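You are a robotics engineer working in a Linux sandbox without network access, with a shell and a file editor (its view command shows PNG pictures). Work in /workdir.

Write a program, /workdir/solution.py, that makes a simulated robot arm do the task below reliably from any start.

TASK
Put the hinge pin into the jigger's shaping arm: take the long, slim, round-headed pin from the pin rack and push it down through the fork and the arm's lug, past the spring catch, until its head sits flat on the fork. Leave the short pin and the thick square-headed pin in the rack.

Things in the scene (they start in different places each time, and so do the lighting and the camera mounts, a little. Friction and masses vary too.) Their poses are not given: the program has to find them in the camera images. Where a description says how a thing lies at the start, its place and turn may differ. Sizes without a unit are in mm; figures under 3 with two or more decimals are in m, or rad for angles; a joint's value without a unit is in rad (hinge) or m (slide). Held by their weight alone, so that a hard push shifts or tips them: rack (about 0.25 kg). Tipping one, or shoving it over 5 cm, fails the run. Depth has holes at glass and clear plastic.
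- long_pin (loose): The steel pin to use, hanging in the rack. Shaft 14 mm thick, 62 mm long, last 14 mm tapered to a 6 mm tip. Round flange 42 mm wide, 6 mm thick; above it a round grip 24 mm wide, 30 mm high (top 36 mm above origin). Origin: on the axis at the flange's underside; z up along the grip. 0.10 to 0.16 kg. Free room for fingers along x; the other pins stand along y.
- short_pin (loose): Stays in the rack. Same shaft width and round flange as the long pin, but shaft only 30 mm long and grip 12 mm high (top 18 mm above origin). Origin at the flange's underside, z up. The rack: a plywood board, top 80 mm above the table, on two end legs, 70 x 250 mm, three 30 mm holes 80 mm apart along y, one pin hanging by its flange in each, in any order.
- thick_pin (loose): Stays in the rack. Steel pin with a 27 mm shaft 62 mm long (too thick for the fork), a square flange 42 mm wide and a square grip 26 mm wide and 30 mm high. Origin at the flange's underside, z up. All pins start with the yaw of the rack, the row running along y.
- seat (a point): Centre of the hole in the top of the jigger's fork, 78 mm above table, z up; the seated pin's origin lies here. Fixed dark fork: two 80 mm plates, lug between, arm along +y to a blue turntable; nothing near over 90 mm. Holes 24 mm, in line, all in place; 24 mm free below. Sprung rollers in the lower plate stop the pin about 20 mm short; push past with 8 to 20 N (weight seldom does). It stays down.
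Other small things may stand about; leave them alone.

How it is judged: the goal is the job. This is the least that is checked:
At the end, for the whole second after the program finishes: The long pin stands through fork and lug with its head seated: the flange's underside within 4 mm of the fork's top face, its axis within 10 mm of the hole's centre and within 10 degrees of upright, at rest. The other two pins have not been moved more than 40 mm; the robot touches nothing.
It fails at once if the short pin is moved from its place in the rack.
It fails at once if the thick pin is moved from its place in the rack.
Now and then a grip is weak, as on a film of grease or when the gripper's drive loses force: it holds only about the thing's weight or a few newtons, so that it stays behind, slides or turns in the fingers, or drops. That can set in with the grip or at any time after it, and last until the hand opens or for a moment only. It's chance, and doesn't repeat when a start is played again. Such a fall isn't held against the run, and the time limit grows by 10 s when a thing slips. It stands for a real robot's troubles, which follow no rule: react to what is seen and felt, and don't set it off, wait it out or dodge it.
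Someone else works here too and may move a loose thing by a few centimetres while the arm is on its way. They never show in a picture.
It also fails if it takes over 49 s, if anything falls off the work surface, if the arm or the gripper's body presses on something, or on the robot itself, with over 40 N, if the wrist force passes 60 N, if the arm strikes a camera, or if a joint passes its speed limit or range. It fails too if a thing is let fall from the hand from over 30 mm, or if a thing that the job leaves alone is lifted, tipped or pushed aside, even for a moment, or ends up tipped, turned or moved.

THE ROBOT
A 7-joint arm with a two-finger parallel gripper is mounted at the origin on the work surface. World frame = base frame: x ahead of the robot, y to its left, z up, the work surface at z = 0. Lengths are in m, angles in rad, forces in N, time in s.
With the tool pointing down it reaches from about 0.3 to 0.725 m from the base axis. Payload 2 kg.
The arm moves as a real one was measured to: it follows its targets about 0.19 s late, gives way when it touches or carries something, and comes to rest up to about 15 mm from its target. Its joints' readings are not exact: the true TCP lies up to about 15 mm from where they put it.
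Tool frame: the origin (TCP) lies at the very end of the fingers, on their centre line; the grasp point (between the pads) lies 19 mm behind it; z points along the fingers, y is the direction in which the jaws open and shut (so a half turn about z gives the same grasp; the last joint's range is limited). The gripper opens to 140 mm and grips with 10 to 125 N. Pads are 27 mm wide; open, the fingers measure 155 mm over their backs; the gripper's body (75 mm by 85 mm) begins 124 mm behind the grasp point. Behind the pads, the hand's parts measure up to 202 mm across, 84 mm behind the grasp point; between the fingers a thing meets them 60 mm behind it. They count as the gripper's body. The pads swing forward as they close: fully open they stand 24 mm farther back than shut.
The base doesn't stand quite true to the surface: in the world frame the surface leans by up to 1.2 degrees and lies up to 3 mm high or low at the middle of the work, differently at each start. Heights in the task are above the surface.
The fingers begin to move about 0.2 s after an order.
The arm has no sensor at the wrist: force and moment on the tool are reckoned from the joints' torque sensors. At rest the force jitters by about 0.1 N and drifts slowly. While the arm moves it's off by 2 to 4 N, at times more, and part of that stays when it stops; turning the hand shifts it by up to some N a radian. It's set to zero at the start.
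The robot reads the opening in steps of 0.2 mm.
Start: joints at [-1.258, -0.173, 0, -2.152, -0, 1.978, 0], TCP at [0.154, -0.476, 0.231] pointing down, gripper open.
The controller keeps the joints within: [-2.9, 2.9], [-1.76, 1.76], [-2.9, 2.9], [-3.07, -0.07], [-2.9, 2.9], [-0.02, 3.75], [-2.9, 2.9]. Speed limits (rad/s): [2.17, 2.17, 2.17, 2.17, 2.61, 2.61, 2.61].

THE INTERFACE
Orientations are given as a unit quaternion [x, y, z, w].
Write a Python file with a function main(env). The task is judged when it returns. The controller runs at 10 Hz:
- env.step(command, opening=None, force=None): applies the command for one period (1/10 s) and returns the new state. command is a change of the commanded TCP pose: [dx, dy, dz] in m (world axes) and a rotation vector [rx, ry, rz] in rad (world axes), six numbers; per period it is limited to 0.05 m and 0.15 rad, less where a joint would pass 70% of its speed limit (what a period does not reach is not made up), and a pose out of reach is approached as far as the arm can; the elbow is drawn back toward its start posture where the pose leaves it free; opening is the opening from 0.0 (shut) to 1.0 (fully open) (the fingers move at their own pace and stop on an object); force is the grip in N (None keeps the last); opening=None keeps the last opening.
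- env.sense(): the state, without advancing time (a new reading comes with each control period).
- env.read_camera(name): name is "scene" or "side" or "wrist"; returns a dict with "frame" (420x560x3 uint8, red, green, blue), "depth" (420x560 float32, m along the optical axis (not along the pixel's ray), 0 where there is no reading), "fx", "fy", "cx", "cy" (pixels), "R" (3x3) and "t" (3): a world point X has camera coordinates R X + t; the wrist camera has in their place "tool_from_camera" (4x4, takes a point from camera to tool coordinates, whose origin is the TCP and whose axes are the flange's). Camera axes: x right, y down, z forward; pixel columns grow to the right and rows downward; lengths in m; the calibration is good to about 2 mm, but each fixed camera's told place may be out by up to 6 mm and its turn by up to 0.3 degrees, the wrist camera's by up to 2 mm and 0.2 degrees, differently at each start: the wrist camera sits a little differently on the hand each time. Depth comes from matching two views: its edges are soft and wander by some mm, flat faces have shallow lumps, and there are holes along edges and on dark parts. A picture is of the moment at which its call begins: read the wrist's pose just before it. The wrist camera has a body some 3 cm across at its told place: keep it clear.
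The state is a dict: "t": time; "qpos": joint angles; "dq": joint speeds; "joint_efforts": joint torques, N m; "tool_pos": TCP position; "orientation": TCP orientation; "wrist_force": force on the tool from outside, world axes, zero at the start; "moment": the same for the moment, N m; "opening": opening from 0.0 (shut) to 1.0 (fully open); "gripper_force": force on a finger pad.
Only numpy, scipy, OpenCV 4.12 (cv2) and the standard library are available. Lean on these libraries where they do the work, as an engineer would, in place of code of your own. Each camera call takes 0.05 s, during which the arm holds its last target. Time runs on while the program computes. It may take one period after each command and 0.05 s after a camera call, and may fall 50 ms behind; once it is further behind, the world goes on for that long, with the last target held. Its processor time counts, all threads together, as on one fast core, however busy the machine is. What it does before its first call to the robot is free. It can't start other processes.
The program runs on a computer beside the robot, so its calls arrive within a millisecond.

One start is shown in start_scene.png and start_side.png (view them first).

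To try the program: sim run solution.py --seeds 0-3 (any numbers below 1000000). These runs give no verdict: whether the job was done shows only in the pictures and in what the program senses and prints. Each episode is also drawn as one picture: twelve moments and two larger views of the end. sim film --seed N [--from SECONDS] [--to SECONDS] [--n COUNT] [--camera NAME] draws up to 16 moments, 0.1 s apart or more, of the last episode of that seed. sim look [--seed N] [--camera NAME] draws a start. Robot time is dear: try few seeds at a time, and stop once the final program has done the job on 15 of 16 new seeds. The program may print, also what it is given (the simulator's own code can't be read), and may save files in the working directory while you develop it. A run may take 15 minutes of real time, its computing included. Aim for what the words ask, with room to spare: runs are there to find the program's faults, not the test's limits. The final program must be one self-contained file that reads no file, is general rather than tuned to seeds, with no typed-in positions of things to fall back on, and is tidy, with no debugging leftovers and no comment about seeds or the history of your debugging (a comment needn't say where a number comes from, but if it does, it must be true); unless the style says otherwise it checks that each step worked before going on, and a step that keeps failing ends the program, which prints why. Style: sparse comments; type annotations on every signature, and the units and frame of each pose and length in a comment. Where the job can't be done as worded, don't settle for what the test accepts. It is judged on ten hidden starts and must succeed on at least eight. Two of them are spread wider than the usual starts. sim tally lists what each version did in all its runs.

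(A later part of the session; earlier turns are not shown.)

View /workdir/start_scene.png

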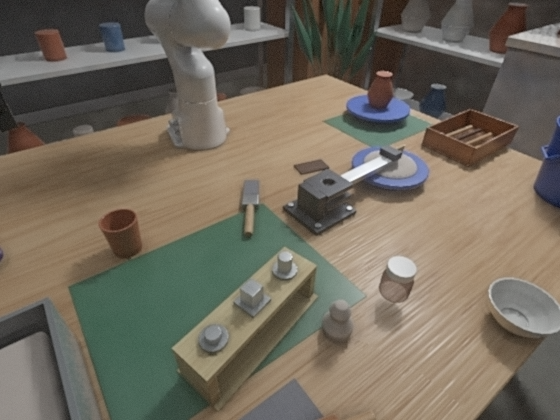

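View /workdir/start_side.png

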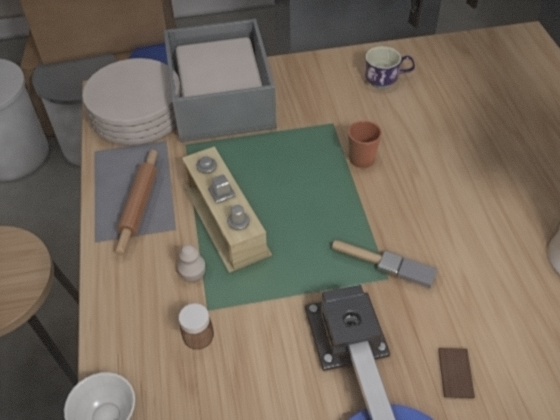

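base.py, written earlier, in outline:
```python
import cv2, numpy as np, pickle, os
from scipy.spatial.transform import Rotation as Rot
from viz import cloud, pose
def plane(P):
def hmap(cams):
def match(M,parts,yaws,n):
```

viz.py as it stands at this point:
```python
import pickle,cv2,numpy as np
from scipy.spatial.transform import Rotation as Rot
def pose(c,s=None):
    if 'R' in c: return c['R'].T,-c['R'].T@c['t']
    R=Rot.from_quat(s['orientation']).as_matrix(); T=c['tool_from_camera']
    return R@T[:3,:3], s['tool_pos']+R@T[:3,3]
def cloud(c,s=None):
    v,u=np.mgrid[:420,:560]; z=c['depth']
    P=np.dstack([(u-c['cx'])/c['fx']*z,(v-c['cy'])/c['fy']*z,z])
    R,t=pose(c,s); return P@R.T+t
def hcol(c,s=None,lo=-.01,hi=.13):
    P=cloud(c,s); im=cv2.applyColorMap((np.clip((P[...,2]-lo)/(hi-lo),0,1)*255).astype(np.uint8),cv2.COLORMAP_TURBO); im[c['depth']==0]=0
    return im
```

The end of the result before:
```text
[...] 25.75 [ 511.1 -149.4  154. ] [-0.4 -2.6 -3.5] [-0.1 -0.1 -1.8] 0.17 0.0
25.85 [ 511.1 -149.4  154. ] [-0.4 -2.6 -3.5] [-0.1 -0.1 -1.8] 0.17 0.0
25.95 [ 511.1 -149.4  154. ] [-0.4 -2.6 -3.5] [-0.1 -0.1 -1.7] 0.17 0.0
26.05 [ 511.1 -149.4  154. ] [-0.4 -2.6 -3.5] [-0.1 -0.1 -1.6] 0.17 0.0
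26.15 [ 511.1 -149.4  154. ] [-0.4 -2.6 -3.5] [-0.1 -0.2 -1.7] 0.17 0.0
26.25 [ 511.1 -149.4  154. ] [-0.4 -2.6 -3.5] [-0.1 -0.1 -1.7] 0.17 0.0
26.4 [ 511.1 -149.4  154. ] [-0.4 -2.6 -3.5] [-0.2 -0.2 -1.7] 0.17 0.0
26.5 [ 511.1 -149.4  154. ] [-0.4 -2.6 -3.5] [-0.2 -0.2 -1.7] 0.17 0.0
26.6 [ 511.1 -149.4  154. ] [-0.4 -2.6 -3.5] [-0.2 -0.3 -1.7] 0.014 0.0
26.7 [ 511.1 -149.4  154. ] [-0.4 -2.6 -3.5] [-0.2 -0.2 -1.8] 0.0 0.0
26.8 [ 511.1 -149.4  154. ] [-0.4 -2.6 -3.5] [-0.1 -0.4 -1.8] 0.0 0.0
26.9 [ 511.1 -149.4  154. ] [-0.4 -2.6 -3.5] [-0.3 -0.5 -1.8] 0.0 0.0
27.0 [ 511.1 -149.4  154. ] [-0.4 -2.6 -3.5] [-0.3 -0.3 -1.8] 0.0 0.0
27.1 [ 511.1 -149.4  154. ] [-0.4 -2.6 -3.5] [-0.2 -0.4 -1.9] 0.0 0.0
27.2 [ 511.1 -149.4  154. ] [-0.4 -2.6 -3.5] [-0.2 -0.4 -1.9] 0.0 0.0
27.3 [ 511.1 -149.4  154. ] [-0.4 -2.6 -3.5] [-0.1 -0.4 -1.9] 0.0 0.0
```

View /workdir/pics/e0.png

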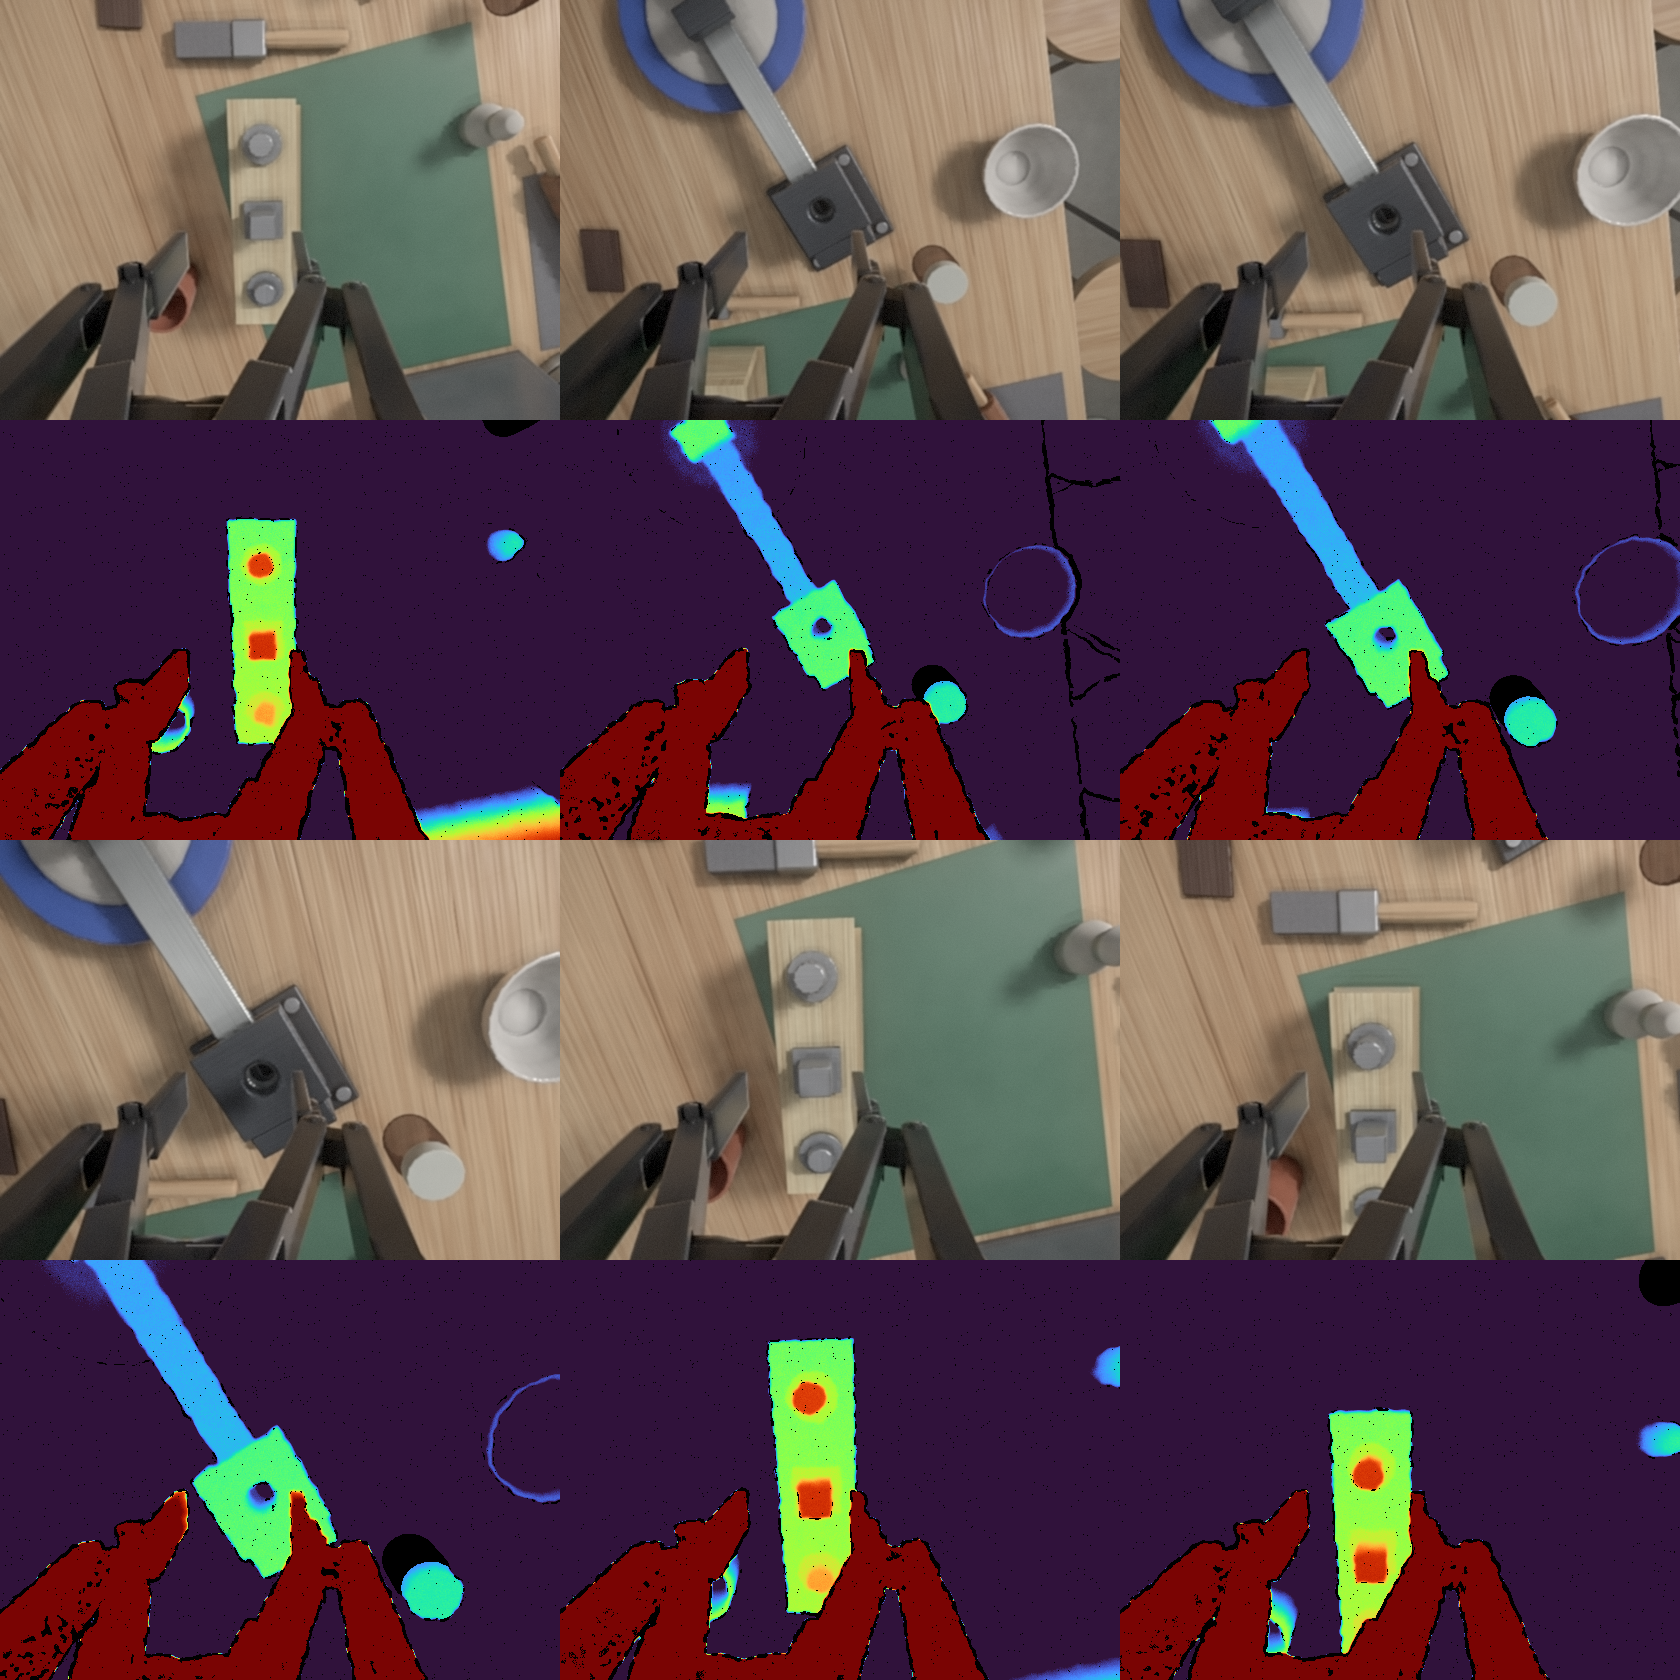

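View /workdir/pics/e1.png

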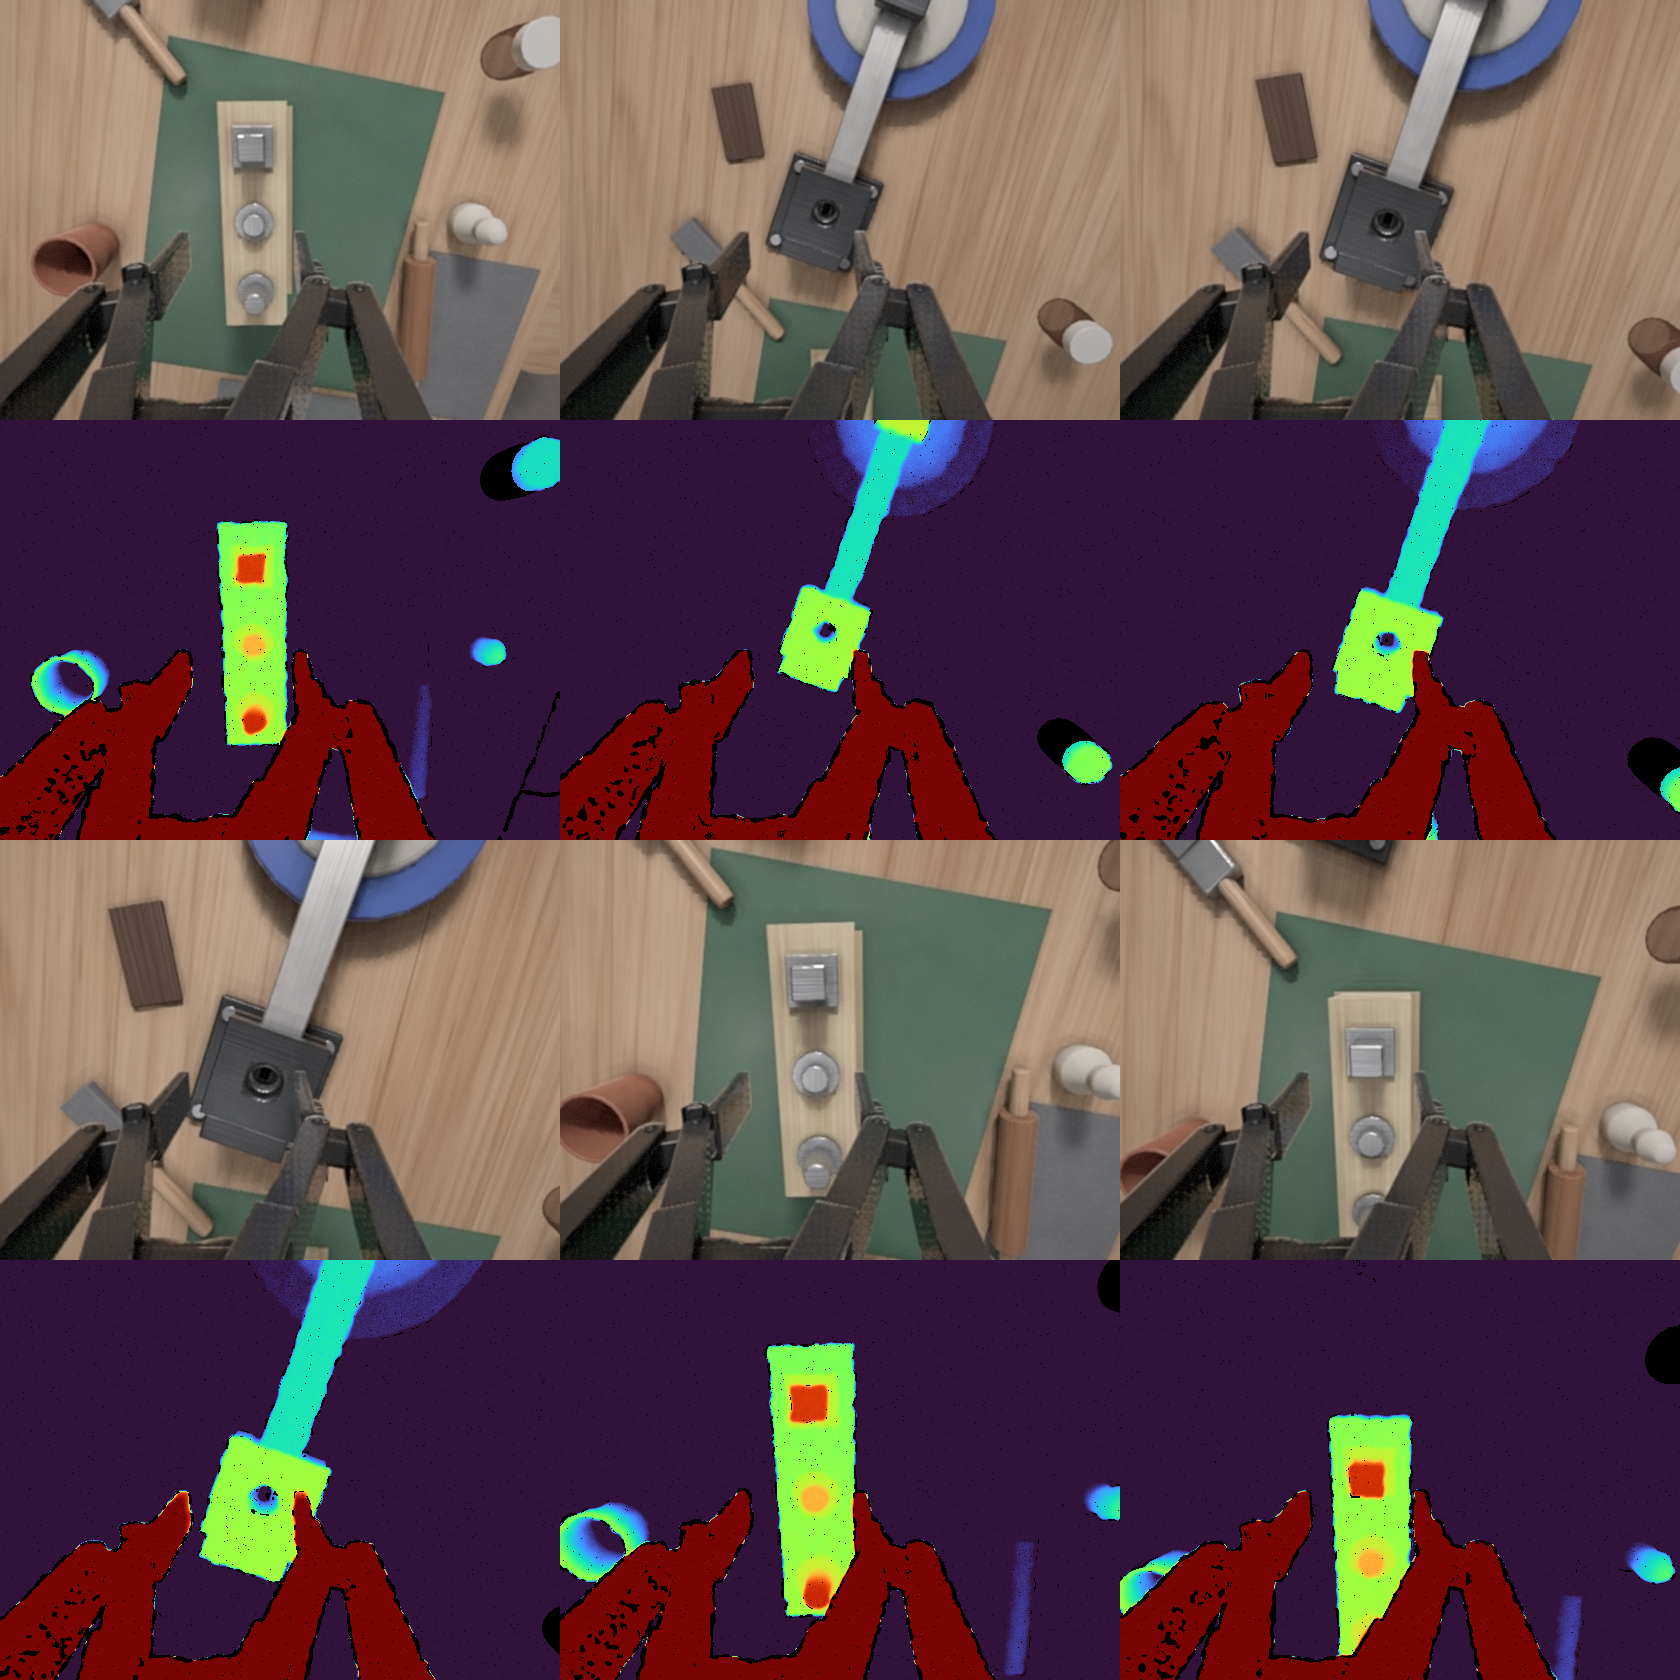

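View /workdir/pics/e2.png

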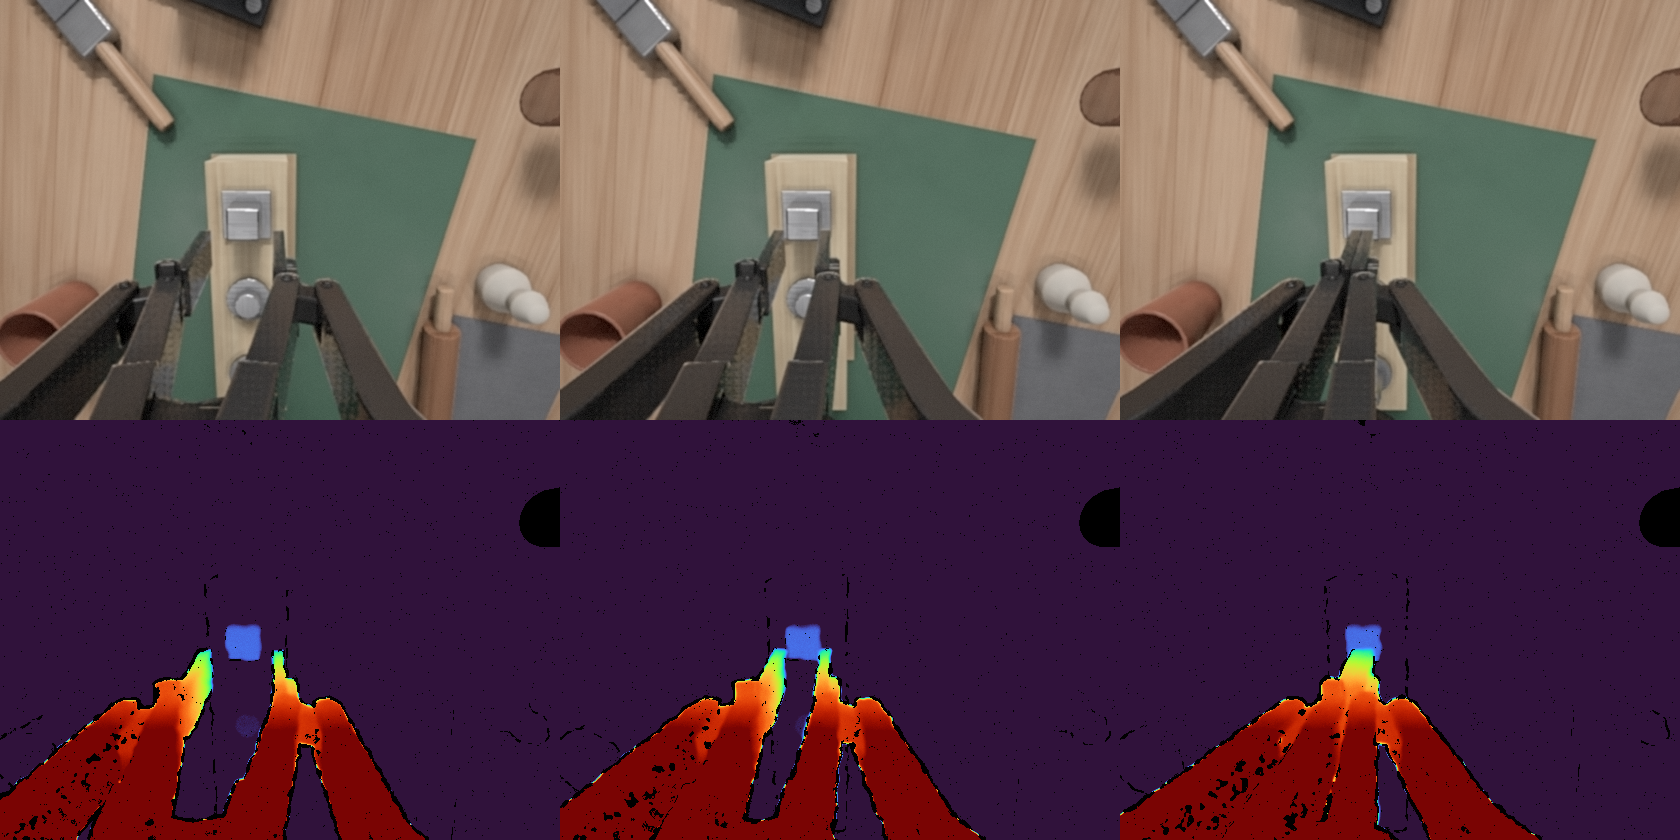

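```bash
cd /workdir; cat > z.py <<'E'
from base import *
def rect(c,s,ctr,z,half=.06,res=.0003):
    R,t=pose(c,s); g=np.arange(-half,half,res); X,Y=np.meshgrid(ctr[0]+g,ctr[1]-g)
    Q=(np.dstack([X,Y,X*0+z])-t)@R; u=(Q[...,0]/Q[...,2]*c['fx']+c['cx']).astype('f4'); v=(Q[...,1]/Q[...,2]*c['fy']+c['cy']).astype('f4')
    H=cloud(c,s)[...,2].astype('f4'); H[c['depth']==0]=-1
    h=cv2.remap(H,u,v,0); hc=cv2.applyColorMap((np.clip((h-z+.02)/.03,0,1)*255).astype('u1'),cv2.COLORMAP_TURBO)
    im=cv2.remap(c['frame'],u,v,cv2.INTER_CUBIC)[...,::-1].copy()
    return im,hc
rows=[]
for e,ctr in ((0,(.6425,.1225)),(1,(.4325,.1175))):
    log,shots=pickle.load(open(f'data/ex{e}.pkl','rb')); r=[]
    for n,s,c in shots[2:4]:
        P=cloud(c,s); m=(np.linalg.norm(P[...,:2]-ctr,axis=2)<.04)&(P[...,2]>.06)&(P[...,2]<.1); z=np.median(P[m][:,2]); print(z)
        im,hc=rect(c,s,ctr,z); r+=[cv2.convertScaleAbs(im,alpha=1.8),hc]
    rows.append(np.hstack(r))
    n,s,c=shots[4]; P=cloud(c,s)
    u=250
    print([ (v,round(P[v,u,2]*1e3,1)) for v in range(100,175,2)])
cv2.imwrite('pics/h.png',np.vstack(rows))
E
python3 z.py
```

View /workdir/pics/h.png

```text
0.07675766751036639
0.07696422785688761
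[(100, np.float64(78.1)), (102, np.float64(79.2)), (104, np.float64(79.7)), (106, np.float64(79.5)), (108, np.float64(81.8)), (110, np.float64(80.6)), (112, np.float64(83.8)), (114, np.float64(86.6)), (116, np.float64(85.9)), (118, np.float64(85.7)), (120, np.float64(90.2)), (122, np.float64(103.2)), (124, np.float64(115.0)), (126, np.float64(115.6)), (128, np.float64(116.7)), (130, np.float64(118.3)), (132, np.float64(117.3)), (134, np.float64(117.8)), (136, np.float64(117.7)), (138, np.float64(116.9)), (140, np.float64(115.6)), (142, np.float64(116.0)), (144, np.float64(116.9)), (146, np.float64(116.5)), (148, np.float64(117.2)), (150, np.float64(116.5)), (152, np.float64(116.8)), (154, np.float64(108.2)), (156, np.float64(89.7)), (158, np.float64(87.3)), (160, np.float64(84.8)), (162, np.float64(82.9)), (164, np.float64(81.5)), (166, np.float64(81.2)), (168, np.float64(81.5)), (170, np.float64(83.0)), (172, np.float64(82.0)), (174, np.float64(80.6))]
0.08411404590258836
0.08415769516520827
[(100, np.float64(81.3)), (102, np.float64(80.5)), (104, np.float64(82.5)), (106, np.float64(81.7)), (108, np.float64(82.3)), (110, np.float64(80.8)), (112, np.float64(82.0)), (114, np.float64(83.0)), (116, np.float64(87.2)), (118, np.float64(87.8)), (120, np.float64(88.1)), (122, np.float64(86.7)), (124, np.float64(91.4)), (126, np.float64(102.8)), (128, np.float64(114.3)), (130, np.float64(117.2)), (132, np.float64(117.1)), (134, np.float64(117.7)), (136, np.float64(117.5)), (138, np.float64(116.8)), (140, np.float64(117.2)), (142, np.float64(118.1)), (144, np.float64(117.9)), (146, np.float64(117.8)), (148, np.float64(117.7)), (150, np.float64(117.0)), (152, np.float64(117.0)), (154, np.float64(117.6)), (156, np.float64(118.0)), (158, np.float64(117.4)), (160, np.float64(112.2)), (162, np.float64(95.4)), (164, np.float64(87.9)), (166, np.float64(88.9)), (168, np.float64(83.4)), (170, np.float64(82.8)), (172, np.float64(82.5)), (174, np.float64(82.7))]
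```

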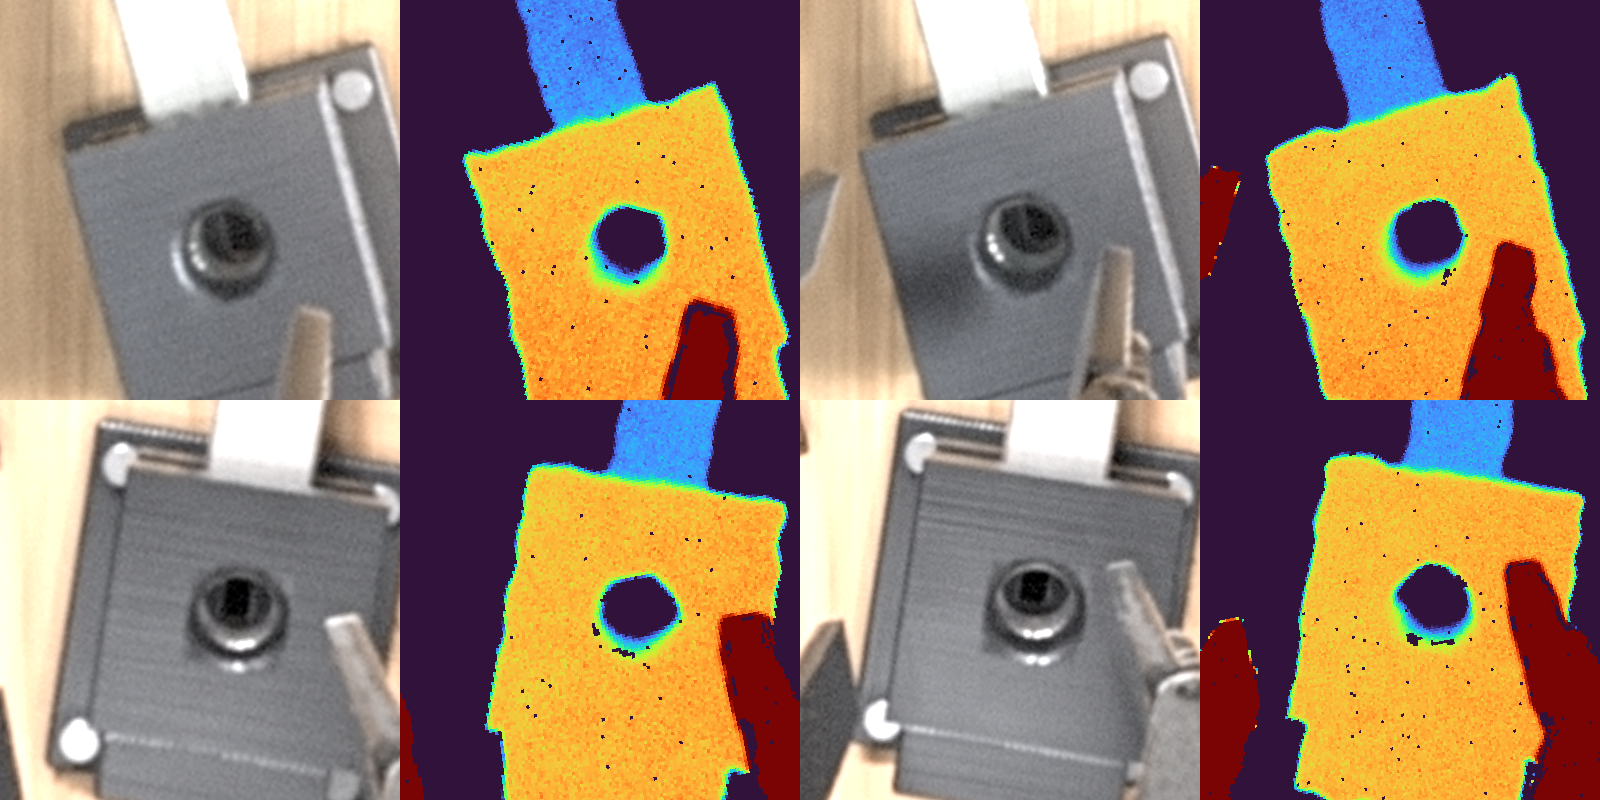

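```bash
cd /workdir; cat > v1.py <<'E'
from __future__ import annotations
from collections import deque
from dataclasses import dataclass
import cv2, numpy as np
from scipy.optimize import least_squares
from scipy.spatial.transform import Rotation as Rot
import sys; sys.path.insert(0,'/workdir')
from base import coarse, plane
cv2.setNumThreads(1)
UP=np.array([0,0,1.])
def down(yaw): return Rot.from_euler('z',yaw)*Rot.from_euler('x',np.pi)
class Arm:
    def __init__(s,env):
        s.env=env; s.state=env.sense(); s.ref_p=s.p.copy(); s.ref_r=s.r; s.cp=s.p.copy(); s.cr=s.r
        s.past=deque([(s.p,s.r)]*3,maxlen=3); s.bp=np.zeros(3); s.br=np.zeros(3)
    p=property(lambda s:np.array(s.state['tool_pos'])); r=property(lambda s:Rot.from_quat(s.state['orientation'])); f=property(lambda s:np.array(s.state['wrist_force']))
    def tick(s,p=None,r=None,trim=(1,1,1),**k):
        if p is not None: s.ref_p=np.array(p)
        if r is not None: s.ref_r=r
        cp=s.ref_p+s.bp; cr=Rot.from_rotvec(s.br)*s.ref_r
        s.state=s.env.step(np.r_[cp-s.cp,(cr*s.cr.inv()).as_rotvec()],**k); s.cp,s.cr=cp,cr
        s.past.append((s.ref_p,s.ref_r)); p0,r0=s.past[0]
        g=.3 if np.linalg.norm(s.ref_p-p0)<.02 else .08
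        s.bp+=g*np.array(trim)*np.clip(p0-s.p,-.006,.006)
        s.br+=g*.7*max(trim)*np.clip((r0*s.r.inv()).as_rotvec(),-.02,.02)
    def move(s,p,r=None,v=.35,**k):
        p0,r0=s.ref_p,s.ref_r; r=r0 if r is None else r; rv=(r*r0.inv()).as_rotvec(); d=np.linalg.norm(p-p0)
        n=int(np.ceil(10*max(1.5*d/v,1.5*np.linalg.norm(rv)/1.0,np.sqrt(6*d/1.0),.2)))
        for i in range(1,n+1):
            u=i/n; u=u*u*(3-2*u); s.tick(p0+u*(p-p0),Rot.from_rotvec(u*rv)*r0,**k)
    def settle(s,tol=.0015,n=12):
        for i in range(n):
            b=s.p; s.tick()
            if i and np.linalg.norm(s.p-s.ref_p)<tol and np.linalg.norm(s.p-b)<tol*.7: break
        print('  settle',i,round(s.state['t'],1),np.round((s.p-s.ref_p)*1e3,1),np.round(np.degrees((s.r*s.ref_r.inv()).as_rotvec()),2))
    def look(s):
        s.state=s.env.sense(); c=s.env.read_camera('wrist'); from viz import cloud
        return cloud(c,s.state),c['depth']>0
def tops(P,ok,ctr,pl):
    h=P[...,2]-P[...,:2]@pl[:2]-pl[2]; near=ok&(np.linalg.norm(P[...,:2]-ctr,axis=2)<.17)
    b=np.median(h[near&(abs(h-.08)<.012)])
    n,L,st,_=cv2.connectedComponentsWithStats((near&(abs(h-b-.036)<.008)).astype('u1')); out=[]
    for i in range(1,n):
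        if st[i,4]<120: continue
        Q=P[L==i]; xy=(Q[:,:2]*1e3).astype('f4'); hull=cv2.convexHull(xy); A=cv2.contourArea(hull); c,(w,l),_=cv2.minAreaRect(xy); m=cv2.moments(hull)
        out.append((A,A/w/l,np.array([m['m10']/m['m00']/1e3,m['m01']/m['m00']/1e3,np.median(Q[:,2])])))
    print('  tops',[(round(a),round(f,2),np.round(p*1e3,1)) for a,f,p in out]); return out
def hole(P,ok,ctr):
    near=ok&(np.linalg.norm(P[...,:2]-ctr[:2],axis=2)<.04)&(abs(P[...,2]-ctr[2])<.018); z=np.median(P[near][:,2])
    top=ok&(abs(P[...,2]-z)<.003); top=cv2.medianBlur(top.astype('u1'),3)
    cs,hi=cv2.findContours(top,cv2.RETR_CCOMP,cv2.CHAIN_APPROX_NONE)
    for c,k in zip(cs,hi[0]):
        if k[3]>=0 and len(c)>35:
            c=c[:,0]; Q=P[c[:,1],c[:,0]]; Q=Q[abs(Q[:,2]-z)<.005]; m=cv2.moments((Q[:,:2]*1e3).astype('f4'))
            p=np.array([m['m10']/m['m00']/1e3,m['m01']/m['m00']/1e3,z]); print('  hole',np.round(p*1e3,1),m['m00'])
            if np.linalg.norm(p-ctr)<.035: return p
def main(env):
    a=Arm(env); rack,fork,pl=coarse([env.read_camera('scene'),env.read_camera('side')])
    R=down(rack[2]-np.pi/2); Z=lambda xy:xy@pl[:2]+pl[2]
    a.move(np.r_[rack[1],Z(rack[1])+.2]+R.apply([.025,0,0]),R,v=.45,opening=.55); a.settle(.005)
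    T=[t for t in tops(*a.look(),rack[1],pl) if 300<t[0]<900]; top=min(T,key=lambda t:t[0])[2]
    a.move(top+.025*UP); a.settle(.003)
    top=min(tops(*a.look(),top[:2],pl),key=lambda t:np.linalg.norm(t[2]-top))[2]
    a.move(top-.025*UP,v=.1,opening=.4); a.settle()
    tops(*a.look(),top[:2],pl)
    for i in range(7): a.tick(trim=(0,0,0),opening=0.,force=60.)
    a.look()
    a.move(a.ref_p+.125*UP,v=.2); a.look()
    seat=np.r_[fork[1],Z(fork[1])+.078]
    a.move(seat+.135*UP+R.apply([.02,0,0])); a.settle(.004)
    seat=hole(*a.look(),seat)
    a.move(seat+.1*UP+R.apply([.03,0,0])); a.settle(.003)
    hole(*a.look(),seat);hole(*a.look(),seat)
    a.move(seat+.088*UP); a.settle(); a.look(); env.read_camera('side'); env.read_camera('scene')
    f0=a.f; print('insert',a.state['t'],seat)
    for i in range(60):
        h=a.p[2]-seat[2]-.011
        a.tick(a.ref_p-UP*(.005 if h>.03 else .003),trim=(1,1,0) if h>.035 else (0,0,0))
        print(round(a.state['t'],1),np.round((a.p-seat-.011*UP)*1e3,1),round((a.cp[2]-a.p[2])*1e3,1),np.round(a.f-f0,1),np.round(a.state['moment'],2),round(a.state['opening']*140,1),round(a.state['gripper_force'],1))
        if (a.f-f0)[2]>(28 if h<.04 else 8): break
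    a.move(a.p-.003*UP,trim=(0,0,0)); a.tick(trim=(0,0,0)); a.look()
    for i in range(5): a.tick(trim=(0,0,0),opening=.45)
    a.move(a.ref_p+.08*UP); a.settle(.005); tops(*a.look(),seat[:2],pl)
E
cat > rec.py <<'E'
import pickle,os,traceback,time
class Rec:
    def __init__(s,env): s.env=env; s.log=[]; s.shots=[]; s.s=None
    def sense(s): s.s=s.env.sense(); return s.s
    def step(s,c,opening=None,force=None):
        s.s=s.env.step(c,opening=opening,force=force); s.log.append((s.s,c,opening)); return s.s
    def read_camera(s,n):
        c=s.env.read_camera(n); s.shots.append((n,s.s,c)); return c
def run(main,env,tag,cls=Rec):
    r=cls(env)
    try: main(r)
    except Exception: print(traceback.format_exc())
    c=r.shots[0][2]; key=f"{abs(c['t'][0])*1e5:.0f}" if 't' in c else 'x'
    pickle.dump((r.log,r.shots),open(f'/workdir/data/{tag}_{key}.pkl','wb')); print('saved',f'{tag}_{key}')
E
cat > d1.py <<'E'
import sys; sys.path.insert(0,'/workdir')
import v1,rec
def main(env): rec.run(v1.main,env,'a')
E
sim run d1.py --seeds 0-2
```

```text
seed 0: ran (20.82 s, 0.37 s of it while the program computed)
  peaks (forces smoothed over 0.04 s; joint_speed as a share of its limit): {'wrist_N': 30.02, 'joint_speed': 0.33}
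  printed:
      settle 9 3.2 [ 4.5 -0.5 -1.7] [ 0.06 -0.32 -0.01]
      tops [(617, 0.91, array([ 503.9, -150. ,  116.7])), (524, 0.82, array([ 534.5, -308.8,  118.5]))]
      settle 6 4.7 [-1.6 -0.8  2. ] [-0.25  0.33 -0.06]
      tops [(258, 0.91, array([ 504.7, -156.3,  114.9])), (462, 0.83, array([ 534.1, -306.8,  117.3]))]
      settle 11 6.8 [ 1.5 -0.7  1. ] [-0.07 -0.12 -0.13]
      tops [(524, 0.79, array([ 534. , -305. ,  117.5])), (390, 0.61, array([ 502.2, -316.8,  116.6]))]
      settle 2 10.7 [-3.4 -1.2  0.4] [-0.04  0.31  0.33]
      hole [443.9 109.9  83.7] 619.5274453994352
      settle 7 12.2 [-0.7 -0.2 -1.9] [0.03 0.   0.32]
      hole [443.6 111.3  83.5] 604.3622023646021
      hole [443.7 111.9  83.5] 595.2148130957503
      settle 11 14.0 [ 0.5  0.3 -1.7] [-0.02  0.19 -0.  ]
    insert 13.9667 [0.44386401 0.10992234 0.08368099]
    14.2 [ 0.5  0.5 75.4] -0.6 [ 0.1  0.1 -0. ] [0.09 0.25 0.01] 20.5 60.3
    14.3 [ 1.   0.5 74.9] -5.1 [0.3 0.1 0.4] [0.07 0.19 0.01] 20.5 60.3
    14.4 [ 1.1  0.3 72.5] -7.7 [ 1.6 -0.8  0.4] [-0.08 -0.02 -0.03] 20.5 60.3
    14.5 [ 0.3 -0.2 68.6] -8.9 [ 1.6 -0.7  0.2] [-0.06 -0.02 -0.02] 20.5 60.3
    14.6 [-0.8 -0.6 64.1] -9.3 [ 1.6 -1.1 -1.2] [-0.11  0.04 -0.04] 20.5 60.3
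    14.7 [-1.7 -0.9 59.2] -9.4 [ 1.1  0.6 -1.3] [0.2  0.14 0.04] 20.5 60.3
    14.8 [-2.1 -0.9 54.3] -9.5 [ 2.  -0.5 -0.6] [ 0.   -0.06  0.  ] 20.5 60.3
    14.9 [-2.  -0.8 49.4] -9.6 [ 2.7 -1.  -1. ] [-0.1  -0.15 -0.02] 20.5 60.3
    15.0 [-1.6 -0.6 44.4] -9.6 [ 2.   0.3 -0.7] [ 0.13 -0.06  0.03] 20.5 60.3
    15.1 [-0.9 -0.3 39.4] -9.7 [ 0.6 -0.   0.4] [0.07 0.15 0.  ] 20.5 60.3
    15.2 [-0.3 -0.1 34.4] -9.7 [ 1.3 -1.   0.6] [-0.09  0.03 -0.03] 20.5 60.3
    15.3 [ 0.3  0.1 29.4] -9.6 [ 2.1 -0.9 -0.2] [-0.09 -0.1  -0.03] 20.5 60.3
    15.4 [ 0.6  0.2 24.3] -7.6 [ 0.8 -0.4 -1.2] [ 0.    0.16 -0.  ] 20.5 60.3
    15.5 [ 0.4  0.2 19.7] -5.9 [ 0.1 -1.1 -0.2] [-0.09  0.27 -0.04] 20.5 60.3
    15.6 [ 0.5  0.3 17.1] -6.3 [ 2.6 -1.   1.3] [-0.09  0.02 -0.02] 20.5 60.4
    15.7 [ 0.7  0.5 15. ] -7.3 [ 3.9  0.7 -0.4] [ 0.19 -0.41  0.04] 20.5 60.4
    15.8 [ 1.   0.5 12.5] -7.7 [1.  0.4 3.7] [0.16 0.47 0.06] 20.5 60.9
    15.9 [ 1.3  0.6 12. ] -10.2 [0.4 1.  3.5] [0.28 0.57 0.09] 20.5 60.7
    16.0 [ 1.3  0.7 10.9] -12.1 [0.5 1.1 3.4] [0.3  0.5  0.08] 20.5 60.7
    16.1 [1.3 0.9 8.5] -12.7 [0.1 1.1 3.7] [0.31 0.56 0.08] 20.5 60.7
    16.2 [1.3 1.  5.5] -12.8 [0.4 0.6 4.2] [0.23 0.47 0.06] 20.5 60.7
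    16.3 [1.3 1.1 2.4] -12.6 [-0.7  0.3  5. ] [0.18 0.63 0.03] 20.5 60.7
    16.4 [1.5 1.1 0.9] -14.1 [-3.1  0.1 10.2] [0.4  1.42 0.02] 20.5 61.2
    16.5 [1.5 1.4 0.9] -17.1 [-2.6 -0.6 10.8] [0.07 1.36 0.05] 20.5 61.2
    16.6 [1.5 1.4 0.9] -20.1 [-3.5 -0.7 13.2] [0.06 1.69 0.08] 20.5 61.4
    16.7 [1.5 1.4 0.8] -23.0 [-4.6 -0.6 15.6] [0.06 2.05 0.1 ] 20.5 61.7
    16.8 [1.5 1.3 0.8] -26.0 [-5.5 -0.9 18. ] [-0.    2.37  0.11] 20.7 62.0
    16.9 [1.5 1.3 0.7] -28.9 [-6.3 -1.4 20.8] [-0.08  2.66  0.11] 20.7 62.2
    17.0 [1.5 1.3 0.7] -31.9 [-7.3 -1.7 23.4] [-0.16  3.01  0.12] 20.7 62.5
    17.1 [1.6 1.4 0.6] -34.9 [-8.1 -1.7 26. ] [-0.17  3.29  0.13] 20.7 62.7
    17.2 [1.6 1.3 0.6] -37.8 [-9.  -1.9 28.3] [-0.2   3.63  0.15] 20.7 62.9
      settle 3 19.5 [4.6 0.6 0.8] [ 0.14 -0.82 -0.08]
      tops [(426, 0.83, array([443.5, 112.3, 120.3]))]
    saved a_23370
seed 1: ran (19.69 s, 0.34 s of it while the program computed)
  peaks (forces smoothed over 0.04 s; joint_speed as a share of its limit): {'wrist_N': 28.86, 'joint_speed': 0.45}
  printed:
      settle 5 2.6 [-3.3 -0.2 -0.7] [ 0.57 -0.39 -0.53]
      tops [(394, 0.8, array([ 448.3, -118.4,  115.8])), (650, 0.89, array([ 429.2, -196.9,  118.1]))]
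      settle 2 3.9 [2.6 0.4 0.3] [ 0.45  0.25 -0.04]
      tops [(441, 0.77, array([ 451. , -115.7,  118. ])), (766, 0.91, array([ 432.1, -195.2,  119.9]))]
      settle 8 5.6 [-0.   0.1 -0.9] [-0.01 -0.07  0.01]
      tops [(471, 0.8, array([ 450.5, -114. ,  118.2])), (272, 0.6, array([ 416.9, -107.2,  119.2])), (111, 0.67, array([ 480.1, -118.4,  118.9])), (306, 0.59, array([ 429.6, -181.7,  118.1]))]
      settle 4 9.4 [ 2.9 -2.  -1. ] [ 0.41  0.28 -0.18]
      hole [650.3 106.   76.1] 618.3555606307928
      settle 3 10.4 [-0.3 -1.9 -1.8] [-0.69  0.75 -0.62]
      hole [649.7 107.2  76.3] 598.4692360174377
      hole [649.6 107.4  76.3] 606.8231178317219
      settle 11 12.2 [3.2 1.5 0. ] [ 0.12 -0.48 -0.06]
    insert 12.2417 [0.65034493 0.10597974 0.07613559]
    12.5 [ 3.2  1.  76.8] -2.2 [-0.4 -0.1  1. ] [-0.08 -0.05 -0.02] 23.0 15.4
    12.6 [ 3.   0.9 76. ] -6.4 [-0.5  0.9  1.7] [-0.09 -0.03 -0.07] 23.0 15.4
    12.7 [ 2.4  0.6 73.4] -8.8 [-1.   1.7  1.5] [-0.06 -0.03 -0.14] 23.0 15.4
    12.8 [ 1.3  0.4 69.2] -9.6 [-1.9  1.1  0.2] [ 0.   -0.06 -0.18] 23.0 15.4
    12.9 [ 0.8  0.2 64.4] -9.8 [ 0.7  1.5 -0.2] [ 0.03 -0.15 -0.02] 23.0 15.4
    13.0 [ 1.   0.3 59.1] -9.4 [ 0.6 -0.4  0.2] [-0.04 -0.15  0.05] 23.0 15.4
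    13.1 [ 1.2  0.4 53.6] -9.0 [0.2 1.8 0. ] [ 0.01 -0.14 -0.07] 23.0 15.4
    13.2 [ 1.1  0.5 48.3] -8.7 [-1.8  0.5  0.5] [-0.04 -0.07 -0.16] 23.0 15.4
    13.3 [ 0.9  0.5 43.3] -8.7 [0.6 1.9 0.8] [-0.02 -0.11 -0.05] 23.0 15.4
    13.4 [ 0.5  0.4 38.4] -8.8 [0.2 1.2 1.4] [-0.09 -0.07 -0.05] 23.0 15.4
    13.5 [ 0.1  0.3 33.5] -8.9 [0.1 2.3 1.7] [-0.07 -0.05 -0.09] 23.0 15.4
    13.6 [-0.3  0.2 28.7] -9.1 [ 0.2  0.6 -0.5] [ 0.03 -0.13 -0.02] 23.0 15.4
    13.7 [-0.4  0.1 23.9] -7.3 [ 0.   2.3 -0.1] [ 0.06 -0.17 -0.11] 23.0 15.2
    13.8 [-0.4  0.1 19.9] -6.3 [0.5 2.3 0.4] [ 0.2  -0.09 -0.04] 23.0 15.5
    13.9 [-0.3  0.2 18.8] -8.1 [-0.4  2.5  1.2] [ 0.21  0.01 -0.11] 23.0 15.5
    14.0 [-0.3  0.5 18.1] -10.4 [-0.   2.2  1.8] [ 0.19  0.02 -0.07] 23.0 15.4
    14.1 [-0.4  0.6 16.4] -11.8 [-0.5  2.8  2.5] [ 0.14  0.04 -0.13] 23.1 15.4
    14.2 [-0.4  0.9 14.2] -12.6 [-0.1  2.4  5.6] [ 0.21  0.25 -0.04] 23.3 16.0
    14.3 [-0.3  1.  13.6] -15.0 [-1.   2.4  6.1] [ 0.1   0.33 -0.11] 23.3 15.4
    14.4 [-0.2  1.  12.8] -17.2 [-1.9  1.5  6.5] [ 0.1   0.37 -0.12] 23.3 15.5
    14.5 [ 0.1  1.  11.6] -19.0 [-2.1  1.9  7. ] [ 0.13  0.36 -0.15] 23.3 15.5
    14.6 [0.1 0.9 9.2] -19.5 [-0.2  3.2  1.5] [ 0.06 -0.13 -0.12] 23.3 12.1
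    14.7 [0.2 1.4 5.5] -18.9 [-1.1  2.4  7.3] [ 0.19  0.38 -0.08] 23.3 15.6
    14.8 [0.1 1.8 2.3] -18.7 [-0.7  1.3  5.4] [ 0.05  0.21 -0.04] 23.3 14.5
    14.9 [ 0.   1.6 -2.1] -17.3 [-1.7  2.6  4.6] [ 0.13  0.18 -0.18] 23.3 14.5
    15.0 [ 0.5  1.7 -3.3] -19.1 [-2.9  2.   8.9] [-0.02  0.52 -0.16] 23.3 16.3
    15.1 [ 0.6  1.7 -3.4] -22.0 [-3.5  1.7 11.2] [-0.01  0.74 -0.16] 23.4 15.5
    15.2 [ 0.6  1.7 -3.4] -25.0 [-4.2  1.5 13.3] [-0.05  0.97 -0.15] 23.4 15.7
    15.3 [ 0.7  1.7 -3.5] -27.9 [-4.7  1.7 14.7] [-0.04  1.12 -0.17] 23.4 15.8
    15.4 [ 0.8  1.7 -3.6] -30.8 [-4.9  1.3 16.4] [-0.07  1.28 -0.12] 23.6 15.8
    15.5 [ 1.   1.8 -3.6] -33.8 [-5.   1.  18.4] [-0.1   1.46 -0.09] 23.6 15.9
    15.6 [ 1.1  1.9 -3.7] -36.7 [-5.8  0.8 19.7] [-0.09  1.64 -0.1 ] 23.7 16.0
    15.7 [ 1.2  2.2 -3.7] -39.6 [-6.3  1.  21.4] [-0.02  1.81 -0.09] 23.7 15.9
    15.8 [ 1.4  2.8 -3.8] -42.6 [-7.1  1.3 22.8] [ 0.05  1.96 -0.14] 23.7 16.3
    15.9 [ 1.5  3.4 -3.8] -45.6 [-8.3  1.3 24. ] [ 0.09  2.12 -0.18] 23.7 17.1
    16.0 [ 1.7  3.9 -3.9] -48.5 [-9.   1.1 26.2] [ 0.09  2.33 -0.19] 23.7 17.9
    16.1 [ 1.8  4.4 -3.9] -51.5 [-9.3  0.5 28.7] [ 0.04  2.53 -0.15] 23.7 18.7
      settle 2 18.3 [3.7 0.8 1.4] [ 0.14 -0.95 -0.44]
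      tops [(421, 0.8, array([649.7, 107.6, 112.7]))]
    saved a_26320
seed 2: ran (21.89 s, 0.34 s of it while the program computed)
  peaks (forces smoothed over 0.04 s; joint_speed as a share of its limit): {'wrist_N': 28.28, 'joint_speed': 0.38}
  printed:
      settle 9 3.1 [ 4.1 -0.1 -1.6] [ 0.09 -0.21 -0.01]
      tops [(644, 0.96, array([ 539.6, -212.3,  116. ])), (542, 0.86, array([ 549.5, -292.8,  116.7]))]
      settle 6 4.7 [-2.  -1.   1.6] [-0.3   0.36 -0.03]
      tops [(611, 0.94, array([ 538.4, -211.3,  114. ])), (454, 0.8, array([ 548. , -290.4,  114.8]))]
      settle 11 6.7 [ 1.1 -0.7  1. ] [-0.04 -0.11 -0.04]
      tops [(670, 0.95, array([ 538.1, -208.9,  113.8])), (488, 0.81, array([ 548.4, -288.9,  114.5])), (356, 0.65, array([ 515.8, -297.3,  113.2])), (84, 0.83, array([ 579.8, -281.8,  114.4]))]
      settle 6 11.2 [-1.6 -2.2 -0.6] [ 0.32 -0.15 -0.12]
      hole [771.1  14.   83. ] 94.75065252529748
      hole [602.3 132.2  83. ] 601.3311967756599
      settle 11 12.9 [ 0.5 -3.2 -0.1] [-0.73 -0.06  0.25]
      hole [601.  132.3  82.9] 590.692499014549
      hole [601.7 132.5  82.9] 600.2042946591973
      settle 11 14.7 [3.1 1.5 0.2] [ 0.13 -0.54 -0.07]
    insert 14.7417 [0.60226054 0.13216589 0.08302975]
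    15.0 [ 3.5  1.3 77.2] -2.3 [-0.8  0.2  0.2] [ 0.01 -0.15  0.02] 20.5 60.0
    15.1 [ 3.3  1.2 76.3] -6.5 [-2.   1.   0.6] [-0.02 -0.18 -0.04] 20.5 60.0
    15.2 [ 2.7  0.9 73.6] -8.8 [-2.5 -0.3  1.5] [ 0.03 -0.14  0.07] 20.5 60.0
    15.3 [ 1.6  0.5 69.6] -9.7 [-0.7  0.1  0.3] [ 0.01 -0.16  0.02] 20.5 60.0
    15.4 [ 1.1  0.3 64.8] -10.0 [ 0.4 -0.2  2.6] [0.04 0.05 0.05] 20.5 60.0
    15.5 [ 1.2  0.4 59.6] -9.8 [-1.   1.1  3.6] [-0.01  0.05 -0.05] 20.5 60.0
    15.6 [ 1.3  0.5 54.2] -9.4 [-2.1  0.3  1.7] [ 0.01 -0.13  0.02] 20.5 60.0
    15.7 [ 1.2  0.5 49. ] -9.1 [-1.2 -1.   1.2] [ 0.07 -0.13  0.11] 20.5 60.0
    15.8 [ 0.9  0.5 43.9] -9.0 [-2.7  0.4  0.8] [ 0.02 -0.22  0.01] 20.5 60.0
    15.9 [ 0.5  0.4 38.9] -9.0 [-1.2  1.2  1.9] [-0.03 -0.06 -0.06] 20.5 60.0
    16.0 [ 0.   0.3 34.1] -9.2 [-1.4 -0.2  3.5] [0.04 0.06 0.05] 20.5 60.0
    16.1 [-0.4  0.2 29.2] -9.3 [-1.7  0.3  2.4] [ 0.02 -0.04  0.02] 20.5 60.0
    16.2 [-0.7  0.1 24.4] -7.5 [0.6 0.4 1.7] [0.02 0.02 0.01] 20.5 60.0
    16.3 [-1.1 -0.  19.9] -6.0 [-0.1 -1.5  1. ] [0.09 0.04 0.14] 20.5 60.0
    16.4 [-1.1 -0.  18.3] -7.5 [-1.2 -0.8  3. ] [0.02 0.15 0.09] 20.5 60.4
    16.5 [-1.1 -0.  18.2] -10.3 [-1.3 -0.7  5.4] [-0.03  0.42  0.09] 20.5 60.5
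    16.6 [-1.   0.1 17.9] -13.0 [-1.9 -0.3  6.3] [-0.05  0.47  0.06] 20.5 60.5
    16.7 [-1.   0.1 17. ] -15.1 [-1.8 -1.   6.5] [-0.01  0.44  0.11] 20.5 60.6
    16.8 [-0.8  0.2 15.8] -17.0 [-2.2 -1.9  6.8] [0.04 0.38 0.17] 20.5 60.6
    16.9 [-0.6  0.3 14.2] -18.3 [-2.3 -1.7  5.1] [0.07 0.19 0.16] 20.5 60.5
    17.0 [-0.5  0.5 10.4] -17.5 [-1.9 -1.6  6.8] [0.04 0.35 0.17] 20.5 60.8
    17.1 [-0.4  0.5  7.9] -18.0 [-2.4 -0.9  6.4] [0.03 0.33 0.11] 20.5 60.7
    17.2 [-0.6  0.7  4.6] -17.7 [-2.3 -0.3  4.3] [0.05 0.14 0.07] 20.5 60.6
    17.3 [-0.7  0.8  0.3] -16.4 [-8.  -3.2 23.6] [-0.48  2.22  0.19] 20.5 62.6
    17.4 [-0.5  0.9  0.5] -19.6 [-3.8 -0.8 10.2] [0.02 0.69 0.07] 20.5 60.9
    17.5 [-0.5  0.9  0.4] -22.5 [-4.4 -1.1 12.1] [-0.03  0.91  0.1 ] 20.5 61.1
    17.6 [-0.5  1.   0.3] -25.5 [-5.  -1.3 14.1] [-0.07  1.13  0.11] 20.5 61.3
    17.7 [-0.4  1.   0.3] -28.4 [-5.6 -1.6 16.2] [-0.11  1.38  0.12] 20.5 61.5
    17.8 [-0.4  1.   0.2] -31.4 [-6.5 -1.7 18.5] [-0.15  1.62  0.14] 20.5 61.7
    17.9 [-0.4  0.9  0.2] -34.3 [-7.1 -1.7 20.2] [-0.19  1.83  0.14] 20.5 61.8
    18.0 [-0.4  1.   0.1] -37.2 [-7.8 -2.  22.5] [-0.23  2.08  0.16] 20.5 62.1
    18.1 [-0.5  0.9  0. ] -40.2 [-8.3 -2.2 24.6] [-0.27  2.32  0.16] 20.5 62.3
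    18.2 [-0.5  0.9 -0. ] -43.1 [-8.6 -2.1 26.4] [-0.29  2.53  0.16] 20.5 62.4
    18.3 [-0.5  1.  -0.1] -46.1 [-9.  -2.1 28.3] [-0.33  2.7   0.17] 20.5 62.5
      settle 2 20.5 [4.  0.6 1.7] [ 0.12 -1.11 -0.38]
      tops [(444, 0.82, array([601.2, 132.9, 119.4]))]
    saved a_21550
seed 0 drawn, picture: /workdir/pics/film_13_0.png
seed 1 drawn, picture: /workdir/pics/film_13_1.png
seed 2 drawn, picture: /workdir/pics/film_13_2.png
3 run
```

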